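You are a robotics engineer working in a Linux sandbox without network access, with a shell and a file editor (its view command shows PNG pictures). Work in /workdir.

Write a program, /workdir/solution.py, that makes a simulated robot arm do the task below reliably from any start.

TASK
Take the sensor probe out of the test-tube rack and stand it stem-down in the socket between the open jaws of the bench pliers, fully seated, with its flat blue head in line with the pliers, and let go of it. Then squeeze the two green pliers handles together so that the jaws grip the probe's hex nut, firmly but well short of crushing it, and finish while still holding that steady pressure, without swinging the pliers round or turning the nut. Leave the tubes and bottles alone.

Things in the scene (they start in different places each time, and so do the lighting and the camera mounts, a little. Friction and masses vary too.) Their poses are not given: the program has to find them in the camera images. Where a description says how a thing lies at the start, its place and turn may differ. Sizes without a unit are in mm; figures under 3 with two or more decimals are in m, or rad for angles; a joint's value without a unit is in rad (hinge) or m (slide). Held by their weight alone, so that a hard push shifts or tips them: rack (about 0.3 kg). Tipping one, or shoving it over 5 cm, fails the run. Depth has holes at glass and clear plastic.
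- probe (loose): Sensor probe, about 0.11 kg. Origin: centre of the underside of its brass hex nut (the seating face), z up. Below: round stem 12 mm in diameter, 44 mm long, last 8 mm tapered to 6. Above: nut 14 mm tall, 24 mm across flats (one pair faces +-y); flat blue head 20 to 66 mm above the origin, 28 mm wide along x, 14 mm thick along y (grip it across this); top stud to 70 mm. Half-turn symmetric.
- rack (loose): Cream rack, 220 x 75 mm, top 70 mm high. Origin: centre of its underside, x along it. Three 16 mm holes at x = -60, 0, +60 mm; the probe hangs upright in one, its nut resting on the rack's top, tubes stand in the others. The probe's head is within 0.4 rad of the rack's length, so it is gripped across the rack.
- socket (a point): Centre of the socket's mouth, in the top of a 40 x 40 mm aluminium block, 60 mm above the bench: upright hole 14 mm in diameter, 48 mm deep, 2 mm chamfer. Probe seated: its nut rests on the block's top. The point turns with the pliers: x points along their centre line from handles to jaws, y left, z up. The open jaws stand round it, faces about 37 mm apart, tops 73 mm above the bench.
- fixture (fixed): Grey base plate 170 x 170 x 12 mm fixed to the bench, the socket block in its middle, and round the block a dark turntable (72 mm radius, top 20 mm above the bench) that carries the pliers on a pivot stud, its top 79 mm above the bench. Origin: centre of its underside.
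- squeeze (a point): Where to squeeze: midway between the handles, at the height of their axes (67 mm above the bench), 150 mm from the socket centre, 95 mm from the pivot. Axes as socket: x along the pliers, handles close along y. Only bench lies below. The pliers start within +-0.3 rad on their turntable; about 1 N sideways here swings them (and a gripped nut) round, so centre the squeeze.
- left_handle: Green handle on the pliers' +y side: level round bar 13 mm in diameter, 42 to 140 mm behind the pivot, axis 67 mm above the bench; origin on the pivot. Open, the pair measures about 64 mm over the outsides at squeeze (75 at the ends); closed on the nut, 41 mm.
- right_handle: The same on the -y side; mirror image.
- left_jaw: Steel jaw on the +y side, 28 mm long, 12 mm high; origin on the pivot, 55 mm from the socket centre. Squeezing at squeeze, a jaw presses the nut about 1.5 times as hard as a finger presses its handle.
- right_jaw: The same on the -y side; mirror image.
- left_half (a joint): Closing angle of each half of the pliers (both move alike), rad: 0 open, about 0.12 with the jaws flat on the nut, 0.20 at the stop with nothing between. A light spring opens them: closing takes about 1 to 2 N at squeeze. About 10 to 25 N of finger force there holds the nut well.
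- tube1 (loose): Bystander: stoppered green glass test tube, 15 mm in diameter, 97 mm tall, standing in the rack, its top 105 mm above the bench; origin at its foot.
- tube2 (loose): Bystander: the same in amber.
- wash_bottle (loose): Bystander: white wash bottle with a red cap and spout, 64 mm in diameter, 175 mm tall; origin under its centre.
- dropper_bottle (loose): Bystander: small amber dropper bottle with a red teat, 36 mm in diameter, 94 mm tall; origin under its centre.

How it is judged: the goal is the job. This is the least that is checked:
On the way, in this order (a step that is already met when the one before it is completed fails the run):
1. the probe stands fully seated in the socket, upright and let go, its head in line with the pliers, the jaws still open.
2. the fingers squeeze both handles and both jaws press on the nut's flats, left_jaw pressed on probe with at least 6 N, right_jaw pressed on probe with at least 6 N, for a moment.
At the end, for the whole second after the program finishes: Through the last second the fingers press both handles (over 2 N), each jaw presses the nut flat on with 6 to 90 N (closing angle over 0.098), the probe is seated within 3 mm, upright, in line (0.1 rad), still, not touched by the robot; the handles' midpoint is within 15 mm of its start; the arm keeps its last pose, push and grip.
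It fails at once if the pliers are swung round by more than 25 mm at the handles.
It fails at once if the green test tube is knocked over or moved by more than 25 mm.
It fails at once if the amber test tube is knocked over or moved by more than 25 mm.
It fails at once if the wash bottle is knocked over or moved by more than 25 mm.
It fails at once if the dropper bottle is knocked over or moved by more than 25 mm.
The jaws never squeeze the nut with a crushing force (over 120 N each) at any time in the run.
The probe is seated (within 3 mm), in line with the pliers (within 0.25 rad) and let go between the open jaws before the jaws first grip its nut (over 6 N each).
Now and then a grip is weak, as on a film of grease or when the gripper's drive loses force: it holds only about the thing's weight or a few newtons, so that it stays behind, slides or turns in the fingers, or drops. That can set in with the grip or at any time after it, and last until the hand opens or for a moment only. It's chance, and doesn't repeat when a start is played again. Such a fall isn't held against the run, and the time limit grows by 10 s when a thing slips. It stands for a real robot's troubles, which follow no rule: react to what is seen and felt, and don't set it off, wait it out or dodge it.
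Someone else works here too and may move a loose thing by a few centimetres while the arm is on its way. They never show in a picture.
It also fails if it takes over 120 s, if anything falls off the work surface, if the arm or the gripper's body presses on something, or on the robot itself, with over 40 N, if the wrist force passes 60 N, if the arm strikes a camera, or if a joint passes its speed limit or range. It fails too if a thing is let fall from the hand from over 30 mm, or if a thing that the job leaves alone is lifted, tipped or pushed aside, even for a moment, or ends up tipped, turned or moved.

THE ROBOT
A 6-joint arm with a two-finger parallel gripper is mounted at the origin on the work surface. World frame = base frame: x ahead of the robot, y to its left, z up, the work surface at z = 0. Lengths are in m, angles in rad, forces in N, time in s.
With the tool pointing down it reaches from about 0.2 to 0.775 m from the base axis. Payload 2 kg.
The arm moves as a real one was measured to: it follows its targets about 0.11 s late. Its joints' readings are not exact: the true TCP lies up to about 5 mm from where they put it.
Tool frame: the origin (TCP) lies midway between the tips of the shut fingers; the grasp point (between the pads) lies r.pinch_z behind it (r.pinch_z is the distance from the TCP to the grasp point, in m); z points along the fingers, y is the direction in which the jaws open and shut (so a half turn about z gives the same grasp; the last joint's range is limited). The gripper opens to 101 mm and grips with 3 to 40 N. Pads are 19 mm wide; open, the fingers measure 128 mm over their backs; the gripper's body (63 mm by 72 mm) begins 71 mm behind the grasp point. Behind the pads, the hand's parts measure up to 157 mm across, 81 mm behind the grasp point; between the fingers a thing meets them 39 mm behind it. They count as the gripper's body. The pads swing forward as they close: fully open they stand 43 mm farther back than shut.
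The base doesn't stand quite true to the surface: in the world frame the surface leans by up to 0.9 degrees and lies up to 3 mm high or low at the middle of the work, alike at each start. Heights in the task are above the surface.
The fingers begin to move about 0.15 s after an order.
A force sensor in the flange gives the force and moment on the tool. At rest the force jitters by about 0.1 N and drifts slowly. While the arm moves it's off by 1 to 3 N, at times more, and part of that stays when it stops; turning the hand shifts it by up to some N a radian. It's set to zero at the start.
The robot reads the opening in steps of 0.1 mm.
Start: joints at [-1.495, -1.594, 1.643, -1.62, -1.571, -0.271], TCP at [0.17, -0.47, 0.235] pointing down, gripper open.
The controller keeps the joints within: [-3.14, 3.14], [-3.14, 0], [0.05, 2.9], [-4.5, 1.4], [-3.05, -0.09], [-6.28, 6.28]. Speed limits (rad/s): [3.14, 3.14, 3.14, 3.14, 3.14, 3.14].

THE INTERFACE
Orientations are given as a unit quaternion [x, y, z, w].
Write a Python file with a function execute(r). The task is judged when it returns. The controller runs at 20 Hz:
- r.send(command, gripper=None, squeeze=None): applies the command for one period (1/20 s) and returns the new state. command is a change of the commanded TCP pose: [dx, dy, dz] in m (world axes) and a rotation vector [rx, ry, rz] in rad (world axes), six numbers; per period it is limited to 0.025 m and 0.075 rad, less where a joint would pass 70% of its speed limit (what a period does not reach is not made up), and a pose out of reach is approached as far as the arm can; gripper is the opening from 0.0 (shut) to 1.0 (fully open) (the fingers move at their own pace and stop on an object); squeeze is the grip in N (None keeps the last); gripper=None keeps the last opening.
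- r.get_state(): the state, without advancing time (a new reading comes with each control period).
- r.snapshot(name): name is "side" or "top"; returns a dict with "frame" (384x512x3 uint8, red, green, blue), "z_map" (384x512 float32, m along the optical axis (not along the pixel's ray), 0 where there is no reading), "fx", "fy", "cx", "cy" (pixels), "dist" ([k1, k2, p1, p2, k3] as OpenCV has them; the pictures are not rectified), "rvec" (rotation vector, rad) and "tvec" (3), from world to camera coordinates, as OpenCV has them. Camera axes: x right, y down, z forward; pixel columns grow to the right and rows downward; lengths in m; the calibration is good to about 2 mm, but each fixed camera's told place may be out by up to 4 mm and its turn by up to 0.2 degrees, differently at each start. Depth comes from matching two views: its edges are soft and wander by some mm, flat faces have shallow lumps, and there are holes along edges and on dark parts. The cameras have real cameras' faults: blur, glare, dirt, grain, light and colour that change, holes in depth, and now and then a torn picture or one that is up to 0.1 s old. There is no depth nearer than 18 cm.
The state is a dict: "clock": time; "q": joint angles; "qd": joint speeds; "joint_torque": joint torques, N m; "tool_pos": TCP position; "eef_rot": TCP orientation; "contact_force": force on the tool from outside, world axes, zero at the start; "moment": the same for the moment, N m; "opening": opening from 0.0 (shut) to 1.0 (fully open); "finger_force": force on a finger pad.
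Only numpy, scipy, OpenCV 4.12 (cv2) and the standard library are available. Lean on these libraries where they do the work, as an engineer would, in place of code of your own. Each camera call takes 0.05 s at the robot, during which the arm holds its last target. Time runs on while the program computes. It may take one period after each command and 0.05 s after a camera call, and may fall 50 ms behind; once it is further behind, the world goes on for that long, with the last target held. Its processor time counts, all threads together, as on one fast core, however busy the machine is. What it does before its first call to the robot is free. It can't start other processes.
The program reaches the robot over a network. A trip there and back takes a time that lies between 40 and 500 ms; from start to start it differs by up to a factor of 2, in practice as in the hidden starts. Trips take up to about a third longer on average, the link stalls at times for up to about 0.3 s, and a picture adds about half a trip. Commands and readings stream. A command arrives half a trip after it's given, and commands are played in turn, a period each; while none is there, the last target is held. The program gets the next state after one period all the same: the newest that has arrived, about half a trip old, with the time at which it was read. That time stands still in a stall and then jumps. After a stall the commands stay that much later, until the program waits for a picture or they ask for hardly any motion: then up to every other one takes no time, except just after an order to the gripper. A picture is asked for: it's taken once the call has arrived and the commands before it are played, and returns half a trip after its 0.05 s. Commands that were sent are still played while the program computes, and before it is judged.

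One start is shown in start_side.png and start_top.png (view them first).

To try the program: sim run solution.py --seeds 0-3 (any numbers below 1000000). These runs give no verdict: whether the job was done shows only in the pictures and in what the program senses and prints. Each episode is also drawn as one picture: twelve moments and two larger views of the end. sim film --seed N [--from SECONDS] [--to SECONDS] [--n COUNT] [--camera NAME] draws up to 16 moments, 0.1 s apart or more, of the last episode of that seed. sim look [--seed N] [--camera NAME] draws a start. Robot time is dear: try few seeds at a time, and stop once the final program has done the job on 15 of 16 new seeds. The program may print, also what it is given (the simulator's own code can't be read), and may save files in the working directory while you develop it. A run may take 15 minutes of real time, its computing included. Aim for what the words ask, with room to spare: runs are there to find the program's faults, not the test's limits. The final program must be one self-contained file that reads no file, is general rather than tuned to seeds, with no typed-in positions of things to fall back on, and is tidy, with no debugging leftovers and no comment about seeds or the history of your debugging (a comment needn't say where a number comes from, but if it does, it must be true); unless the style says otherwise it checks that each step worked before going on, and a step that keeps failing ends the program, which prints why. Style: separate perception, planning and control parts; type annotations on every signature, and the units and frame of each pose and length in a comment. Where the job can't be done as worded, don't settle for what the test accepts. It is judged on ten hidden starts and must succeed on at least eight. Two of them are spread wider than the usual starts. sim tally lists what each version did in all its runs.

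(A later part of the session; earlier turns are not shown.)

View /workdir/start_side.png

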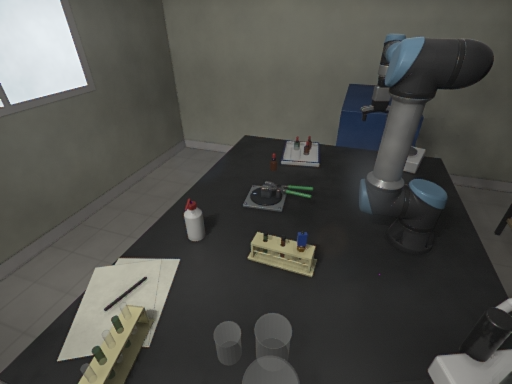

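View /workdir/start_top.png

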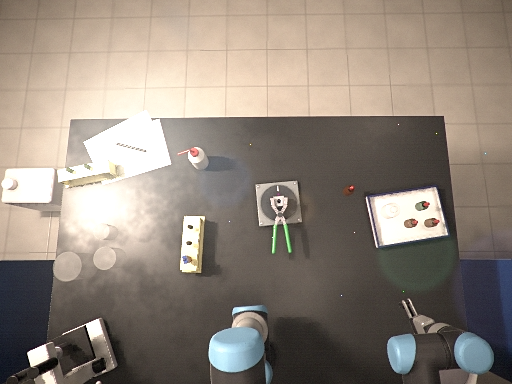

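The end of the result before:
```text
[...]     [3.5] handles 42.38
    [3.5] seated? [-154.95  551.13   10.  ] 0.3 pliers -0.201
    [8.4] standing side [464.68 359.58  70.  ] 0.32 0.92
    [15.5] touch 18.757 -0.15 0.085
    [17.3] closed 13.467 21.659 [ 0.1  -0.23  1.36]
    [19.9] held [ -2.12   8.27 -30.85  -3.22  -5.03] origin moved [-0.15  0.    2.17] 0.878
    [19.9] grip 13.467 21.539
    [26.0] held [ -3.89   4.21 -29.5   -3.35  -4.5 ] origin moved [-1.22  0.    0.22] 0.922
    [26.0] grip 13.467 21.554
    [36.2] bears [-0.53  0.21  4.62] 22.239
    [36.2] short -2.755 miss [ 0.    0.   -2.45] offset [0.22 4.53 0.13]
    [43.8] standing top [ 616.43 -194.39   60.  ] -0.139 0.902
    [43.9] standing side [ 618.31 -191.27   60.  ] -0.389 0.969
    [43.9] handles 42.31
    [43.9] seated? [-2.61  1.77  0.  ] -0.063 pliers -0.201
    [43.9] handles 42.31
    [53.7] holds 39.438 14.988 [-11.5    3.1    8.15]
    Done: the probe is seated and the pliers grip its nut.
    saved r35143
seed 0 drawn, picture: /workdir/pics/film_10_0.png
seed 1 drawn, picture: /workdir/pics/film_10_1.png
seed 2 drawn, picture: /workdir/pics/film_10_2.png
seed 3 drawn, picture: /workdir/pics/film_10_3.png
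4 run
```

```bash
cd /workdir; python3 dev/plot.py r45609 25 53; python3 dev/crops.py r45609 r57738 r35143; python3 - <<'E'
import pickle,numpy as np
np.set_printoptions(precision=2,suppress=True,linewidth=170)
shots,log=pickle.load(open('data/r45609.pkl','rb'))
for i,(p,g,sq,s) in enumerate(log):
    t=s['clock']
    if 35.2<t<36.6 or (i%2==0 and t>49.6): print(t,round(p[2]*1e3,1),s['tool_pos']*1e3,round(s['opening']*101,1),round(s['finger_force'],2),s['contact_force'],s['moment'])
E
```

View /workdir/data/plot.png

View /workdir/data/m.png

View /workdir/pics/film_10_0.png

```text
35.25 90.2 [ 586.73 -141.37   94.25] 13.3 21.6 [-9.34 -3.4  -0.89] [-0.11  0.31  0.06]
35.3 89.9 [ 586.74 -141.38   94.01] 13.3 21.6 [-9.76 -3.29 -1.08] [-0.12  0.34  0.06]
35.35 89.7 [ 586.74 -141.38   93.75] 13.3 21.69 [-9.18 -3.28 -0.34] [-0.11  0.35  0.07]
35.475 89.4 [ 586.98 -141.51   93.6 ] 13.3 22.82 [-11.33  -2.93   6.53] [0.09 0.87 0.06]
35.525 89.2 [ 587.09 -141.54   93.58] 13.3 23.17 [-11.24  -3.15   9.38] [0.15 1.   0.08]
35.575 89.9 [ 587.18 -141.6    93.53] 13.3 23.53 [-11.85  -2.96  11.55] [0.21 1.15 0.06]
35.625 91.5 [ 587.27 -141.64   93.48] 13.3 23.88 [-11.99  -2.73  14.11] [0.28 1.29 0.07]
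35.675 93.2 [ 587.38 -141.69   93.45] 13.3 24.23 [-12.38  -2.51  16.17] [0.35 1.44 0.07]
35.725 93.9 [ 587.48 -141.74   93.41] 13.3 24.58 [-12.87  -1.87  18.77] [0.42 1.6  0.07]
35.7667 93.9 [ 587.55 -141.76   93.35] 13.3 24.87 [-13.69  -2.22  20.66] [0.48 1.71 0.06]
35.8167 93.9 [ 587.65 -141.81   93.32] 13.3 25.22 [-14.72  -1.82  23.07] [0.55 1.87 0.08]
35.8667 93.9 [ 587.75 -141.85   93.28] 13.3 25.57 [-15.02  -1.4   25.67] [0.63 2.02 0.06]
35.8917 93.9 [ 587.81 -141.87   93.27] 13.3 25.75 [-15.22  -1.46  27.04] [0.66 2.09 0.07]
35.9167 93.9 [ 587.85 -141.9    93.24] 13.3 25.92 [-15.57  -1.44  28.43] [0.68 2.17 0.07]
35.9667 93.9 [ 587.97 -141.93   93.21] 13.3 26.26 [-15.66  -1.26  30.93] [0.78 2.32 0.07]
36.0167 93.9 [ 588.04 -142.01   93.15] 13.3 26.68 [-16.35  -1.09  33.98] [0.81 2.48 0.06]
36.125 93.9 [ 588.2  -142.09   93.04] 13.3 27.35 [-17.31  -0.49  38.83] [1.01 2.96 0.05]
36.175 93.9 [ 588.28 -142.12   93.  ] 13.3 27.46 [-17.16  -0.1   39.56] [1.03 2.88 0.06]
36.225 93.9 [ 588.34 -142.13   92.93] 13.3 28.02 [-16.69   0.54  42.15] [1.15 2.92 0.06]
36.275 93.9 [ 588.27 -142.09   92.97] 13.3 27.39 [-15.74  -0.24  38.08] [0.85 2.51 0.05]
36.325 93.9 [ 588.04 -142.02   93.16] 13.3 25.36 [-11.6   -2.65  23.35] [0.09 1.04 0.03]
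36.375 93.9 [ 587.71 -141.92   93.43] 13.3 23.06 [-8.   -4.44  7.9 ] [-0.37 -0.29  0.07]
36.4083 93.9 [ 587.32 -141.7    93.54] 13.3 22.38 [-8.9  -2.98  1.89] [-0.22  0.01  0.07]
36.45 93.9 [ 586.84 -141.48   93.64] 13.3 21.83 [-9.69 -3.31 -0.88] [-0.12  0.31  0.08]
36.5 93.9 [ 586.61 -141.37   93.74] 13.3 21.71 [-8.77 -3.15 -1.65] [-0.28  0.13  0.08]
36.55 93.9 [ 586.55 -141.35   93.79] 13.9 5.27 [-8.53 -2.93 -0.96] [-0.15  0.18  0.07]
49.675 41.9 [ 437.91 -124.71   37.07] 74.9 0.0 [-8.54 -3.22 -1.04] [-0.11  0.33  0.07]
49.775 42.6 [ 437.91 -124.71   38.03] 73.2 0.0 [-8.9  -3.3  -0.62] [-0.12  0.34  0.07]
49.8083 43.3 [ 437.92 -124.72   38.34] 72.5 0.0 [-8.91 -3.61 -0.64] [-0.12  0.34  0.06]
49.9083 44.0 [ 437.91 -124.71   39.21] 70.7 0.0 [-8.62 -3.86 -0.7 ] [-0.15  0.32  0.06]
50.0667 44.7 [ 437.86 -124.82   40.55] 67.9 0.21 [-8.84 -3.39 -0.6 ] [-0.28  0.43  0.06]
50.1583 45.3 [ 437.82 -124.81   41.26] 66.3 0.44 [-9.72 -4.3  -0.6 ] [-0.45  0.61  0.04]
50.2583 45.9 [ 437.76 -124.76   41.98] 64.4 0.92 [-10.23  -3.26   0.13] [-0.23  0.75  0.04]
50.3333 46.4 [ 437.68 -124.77   42.52] 63.4 1.36 [-10.86  -3.54  -0.33] [-0.22  0.96  0.06]
50.4333 47.0 [ 437.62 -124.75   43.19] 61.6 1.47 [-11.56  -3.21  -1.05] [-0.22  1.09  0.05]
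50.575 47.5 [ 437.55 -124.74   44.11] 58.9 1.51 [-11.86  -3.29  -0.62] [-0.2   1.25  0.05]
50.6667 48.0 [ 437.5  -124.72   44.66] 57.2 1.74 [-12.16  -2.66   0.36] [-0.21  1.31  0.03]
50.7 48.5 [ 437.5  -124.73   44.88] 56.8 1.98 [-12.86  -3.4   -0.08] [-0.22  1.54  0.04]
50.8 49.0 [ 437.45 -124.71   45.45] 54.9 2.05 [-13.5   -3.72  -0.48] [-0.21  1.62  0.04]
50.9 49.4 [ 437.42 -124.71   46.02] 53.1 2.12 [-13.92  -3.5   -0.78] [-0.2   1.71  0.05]
51.0 49.4 [ 437.39 -124.7    46.55] 51.5 2.19 [-13.74  -3.59  -0.47] [-0.2   1.77  0.04]
51.175 49.4 [ 437.39 -124.69   47.36] 48.3 2.17 [-13.95  -3.27  -0.32] [-0.12  1.66  0.05]
51.2583 49.4 [ 437.36 -124.67   47.66] 47.5 2.02 [-13.68  -3.17  -0.47] [-0.17  1.69  0.06]
51.375 49.4 [ 437.29 -124.68   48.2 ] 45.6 2.33 [-13.29  -2.99  -1.58] [-0.15  1.77  0.06]
51.475 49.4 [ 437.25 -124.65   48.63] 43.9 2.44 [-13.71  -2.6   -1.72] [-0.12  1.85  0.07]
51.5417 49.4 [ 437.21 -124.64   48.9 ] 42.6 2.43 [-14.92  -2.35  -0.18] [-0.03  2.07  0.07]
51.6417 49.4 [ 437.29 -124.64   49.15] 40.8 3.28 [-14.94  -2.15   3.11] [0.16 2.16 0.11]
51.775 49.4 [ 437.26 -124.7    49.42] 39.6 14.85 [-17.48  -1.73   7.53] [0.43 3.1  0.15]
51.8667 49.4 [ 437.27 -124.71   49.43] 39.6 14.87 [-17.52  -1.56   7.69] [0.43 3.1  0.14]
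51.95 49.4 [ 437.26 -124.7    49.41] 39.6 14.87 [-17.57  -1.62   7.73] [0.43 3.08 0.14]
52.0583 49.4 [ 437.26 -124.7    49.4 ] 39.6 14.88 [-17.57  -1.37   7.74] [0.43 3.09 0.14]
52.1583 49.4 [ 437.26 -124.71   49.41] 39.6 14.88 [-17.58  -1.58   7.6 ] [0.42 3.1  0.14]
52.2083 49.4 [ 437.26 -124.7    49.41] 39.6 14.88 [-17.79  -1.53   7.57] [0.42 3.1  0.14]
52.3083 49.4 [ 437.26 -124.71   49.42] 39.6 14.88 [-17.64  -1.73   7.44] [0.44 3.09 0.14]
52.4 49.4 [ 437.26 -124.71   49.42] 39.6 14.88 [-17.62  -1.48   7.63] [0.44 3.08 0.14]
52.5 49.4 [ 437.27 -124.71   49.43] 39.6 14.88 [-17.6   -1.55   7.35] [0.43 3.09 0.14]
52.675 49.4 [ 437.26 -124.7    49.41] 39.6 14.88 [-17.39  -1.77   7.37] [0.43 3.08 0.13]
```

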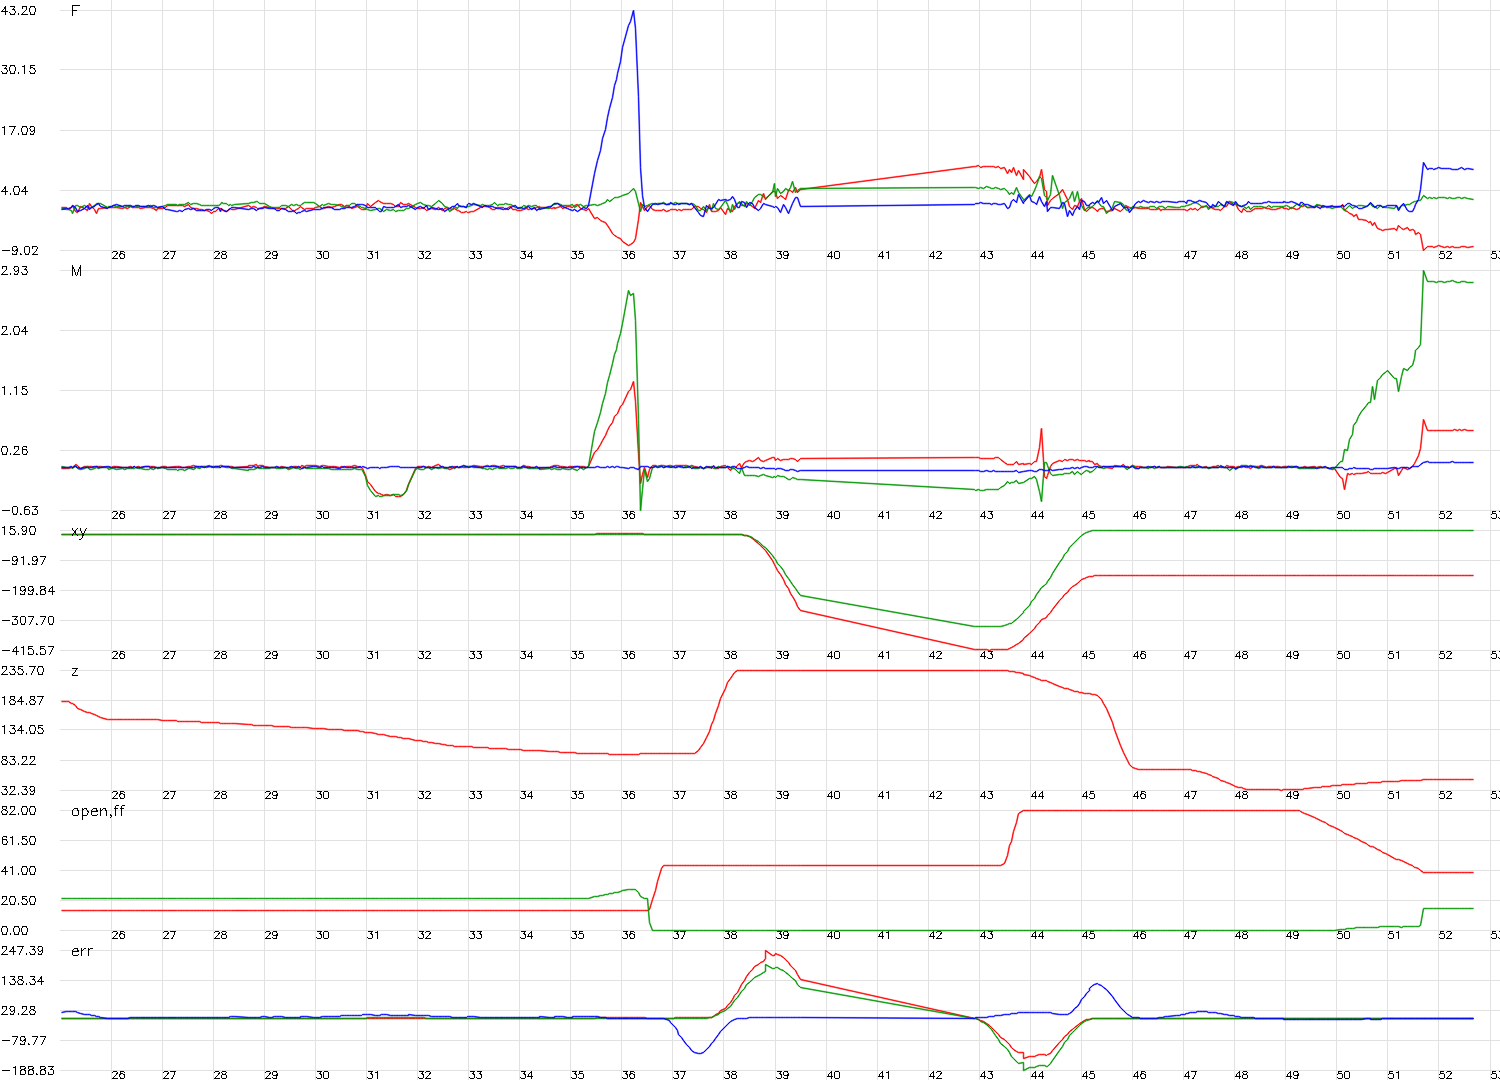

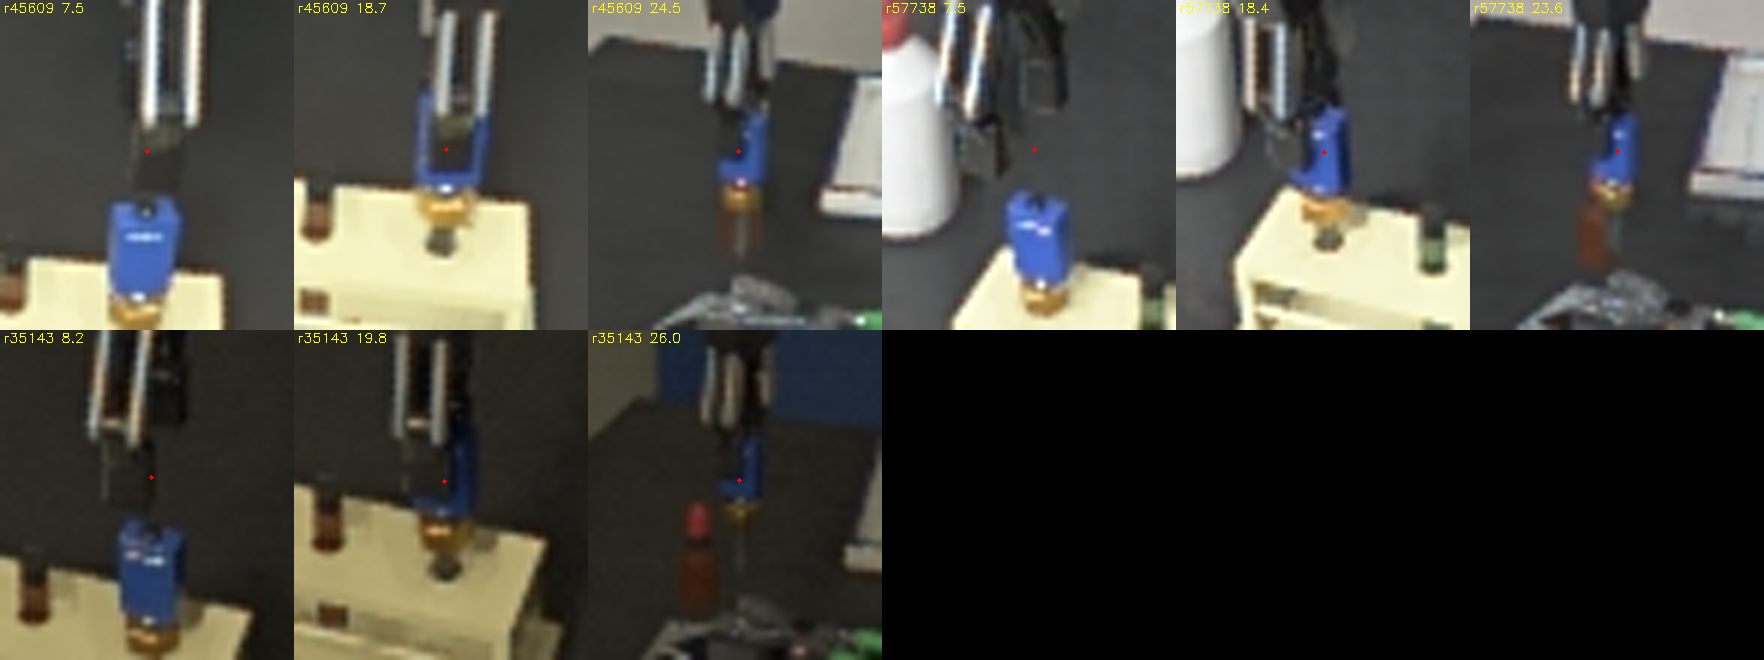

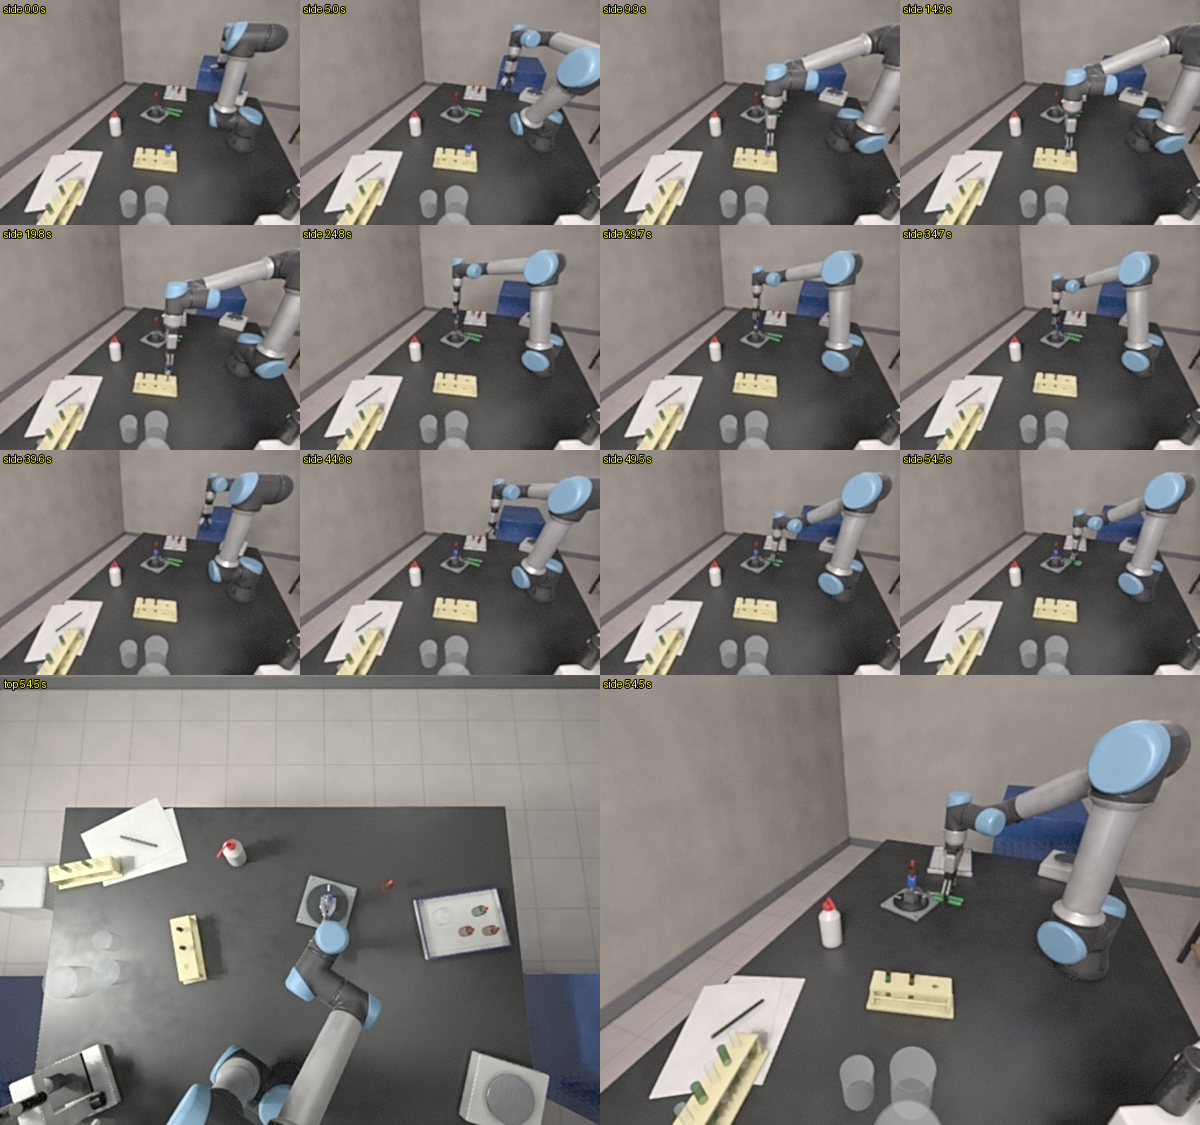

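```bash
cd /workdir; cat > dev/t2.py <<'E'
import pickle,builtins,numpy as np,itertools
np.set_printoptions(precision=1,suppress=True,linewidth=170)
L=[]; builtins.DBG=lambda *a: L.append(a)
import sol; from sol import *
W=upright(0,0,0,0); cases=[]
for f in 'r45609 r23984 r57738 r35143'.split():
    shots,log=pickle.load(open(f'data/{f}.pkl','rb'))
    b=find_bench([View([s[1] for s in shots[:3]],W),View([shots[3][1]],W)])
    tp=lambda st:b.inv()*Pose(st['tool_pos'],Rotation.from_quat(st['eef_rot']))
    P=tp(shots[5][2]).shifted(-.022*UP)*HEAD_GRASP.inv(); off=P.pos-fit_standing(View([shots[3][1]],b),P).pos
    for i in(5,6): cases.append((View([shots[i][1]],b),tp(shots[i][2]).shifted(-off)))
for hw,y1,z1,lw,ly,lz in [(9.5,19,1,11.5,28,28),(9.5,13,1,11.5,28,28),(9,13,3,11.5,22,32),(8,13,3,11,22,32),(8,11,3,11,20,35),(8,13,5,10,20,35),(7,13,5,10,20,40)]:
    sol.FINGER_CORNERS=[np.array([[x*h,y,z] for x in(-1,1) for y in ys for z in zs])/1e3 for h,ys,zs in((hw,(7,y1),(-40,-z1)),(lw,(10,ly),(-80,-lz)))]
    L.clear()
    for v,t in cases: find_held(v,t,HEAD_GRASP.inv())
    print(hw,y1,z1,lw,ly,lz,np.mean([l[4] for l in L]).round(3),np.mean([l[1] for l in L],0),np.std([l[1] for l in L],0),np.array([l[3][2] for l in L]),np.array([l[3][0] for l in L]))
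E
OMP_NUM_THREADS=1 python3 dev/t2.py
```

```text
9.5 19 1 11.5 28 28 0.866 [ -3.7   7.2 -14.   -3.7  -3.7] [ 1.9  2.8 27.7  2.   2.3] [ 0.9  6.3  4.5  5.4  3.5  5.5  2.9 -0.1] [ 0.3 -0.   1.2 -1.1 -0.6  1.1 -0.3 -1.5]
9.5 13 1 11.5 28 28 0.869 [ -4.    4.8 -12.1  -3.8  -1.8] [ 1.9  2.2 27.9  2.   1.6] [ 1.   6.3  4.3  5.5  3.5  5.5  3.  -0.1] [ 0.3 -0.1  0.8 -1.1 -0.7  1.1 -0.3 -1.6]
9 13 3 11.5 22 32 0.879 [-3.9  3.6 -7.3 -3.6 -0.8] [ 1.7  2.1 27.   1.8  1.6] [ 1.   6.3  4.4  5.5  3.4  5.5  2.9 -0.1] [ 0.3 -0.1  0.6 -1.  -0.7  1.1 -0.4 -1.6]
8 13 3 11 22 32 0.879 [-3.8  3.6 -3.6 -3.3 -0.7] [ 1.5  2.1 26.7  1.6  1.5] [ 1.   6.3  4.4  5.5  3.4  5.5  3.  -0.1] [ 0.3 -0.1  0.6 -1.1 -0.7  1.1 -0.3 -1.5]
8 11 3 11 20 35 0.88 [-4.   2.7  2.4 -3.3 -0. ] [ 1.5  2.4 26.5  1.6  1.7] [ 1.1  6.3  4.4  5.5  3.4  5.4  3.  -0.1] [ 0.3 -0.   0.5 -1.  -0.8  1.1 -0.2 -1.3]
8 13 5 10 20 35 0.884 [-3.7  2.3  1.  -3.1  0.4] [ 1.5  2.2 26.7  1.6  1.6] [ 1.1  6.4  4.4  5.5  3.4  5.5  3.  -0.1] [ 0.3 -0.   0.6 -1.  -0.8  1.1 -0.2 -1.4]
7 13 5 10 20 40 0.874 [-3.6  2.3  9.6 -2.7  0.4] [ 1.2  2.2 26.8  1.4  1.4] [ 1.1  6.4  4.4  5.6  3.3  5.5  3.  -0.1] [ 0.3  0.1  0.5 -0.8 -0.7  1.1 -0.1 -1.3]
```

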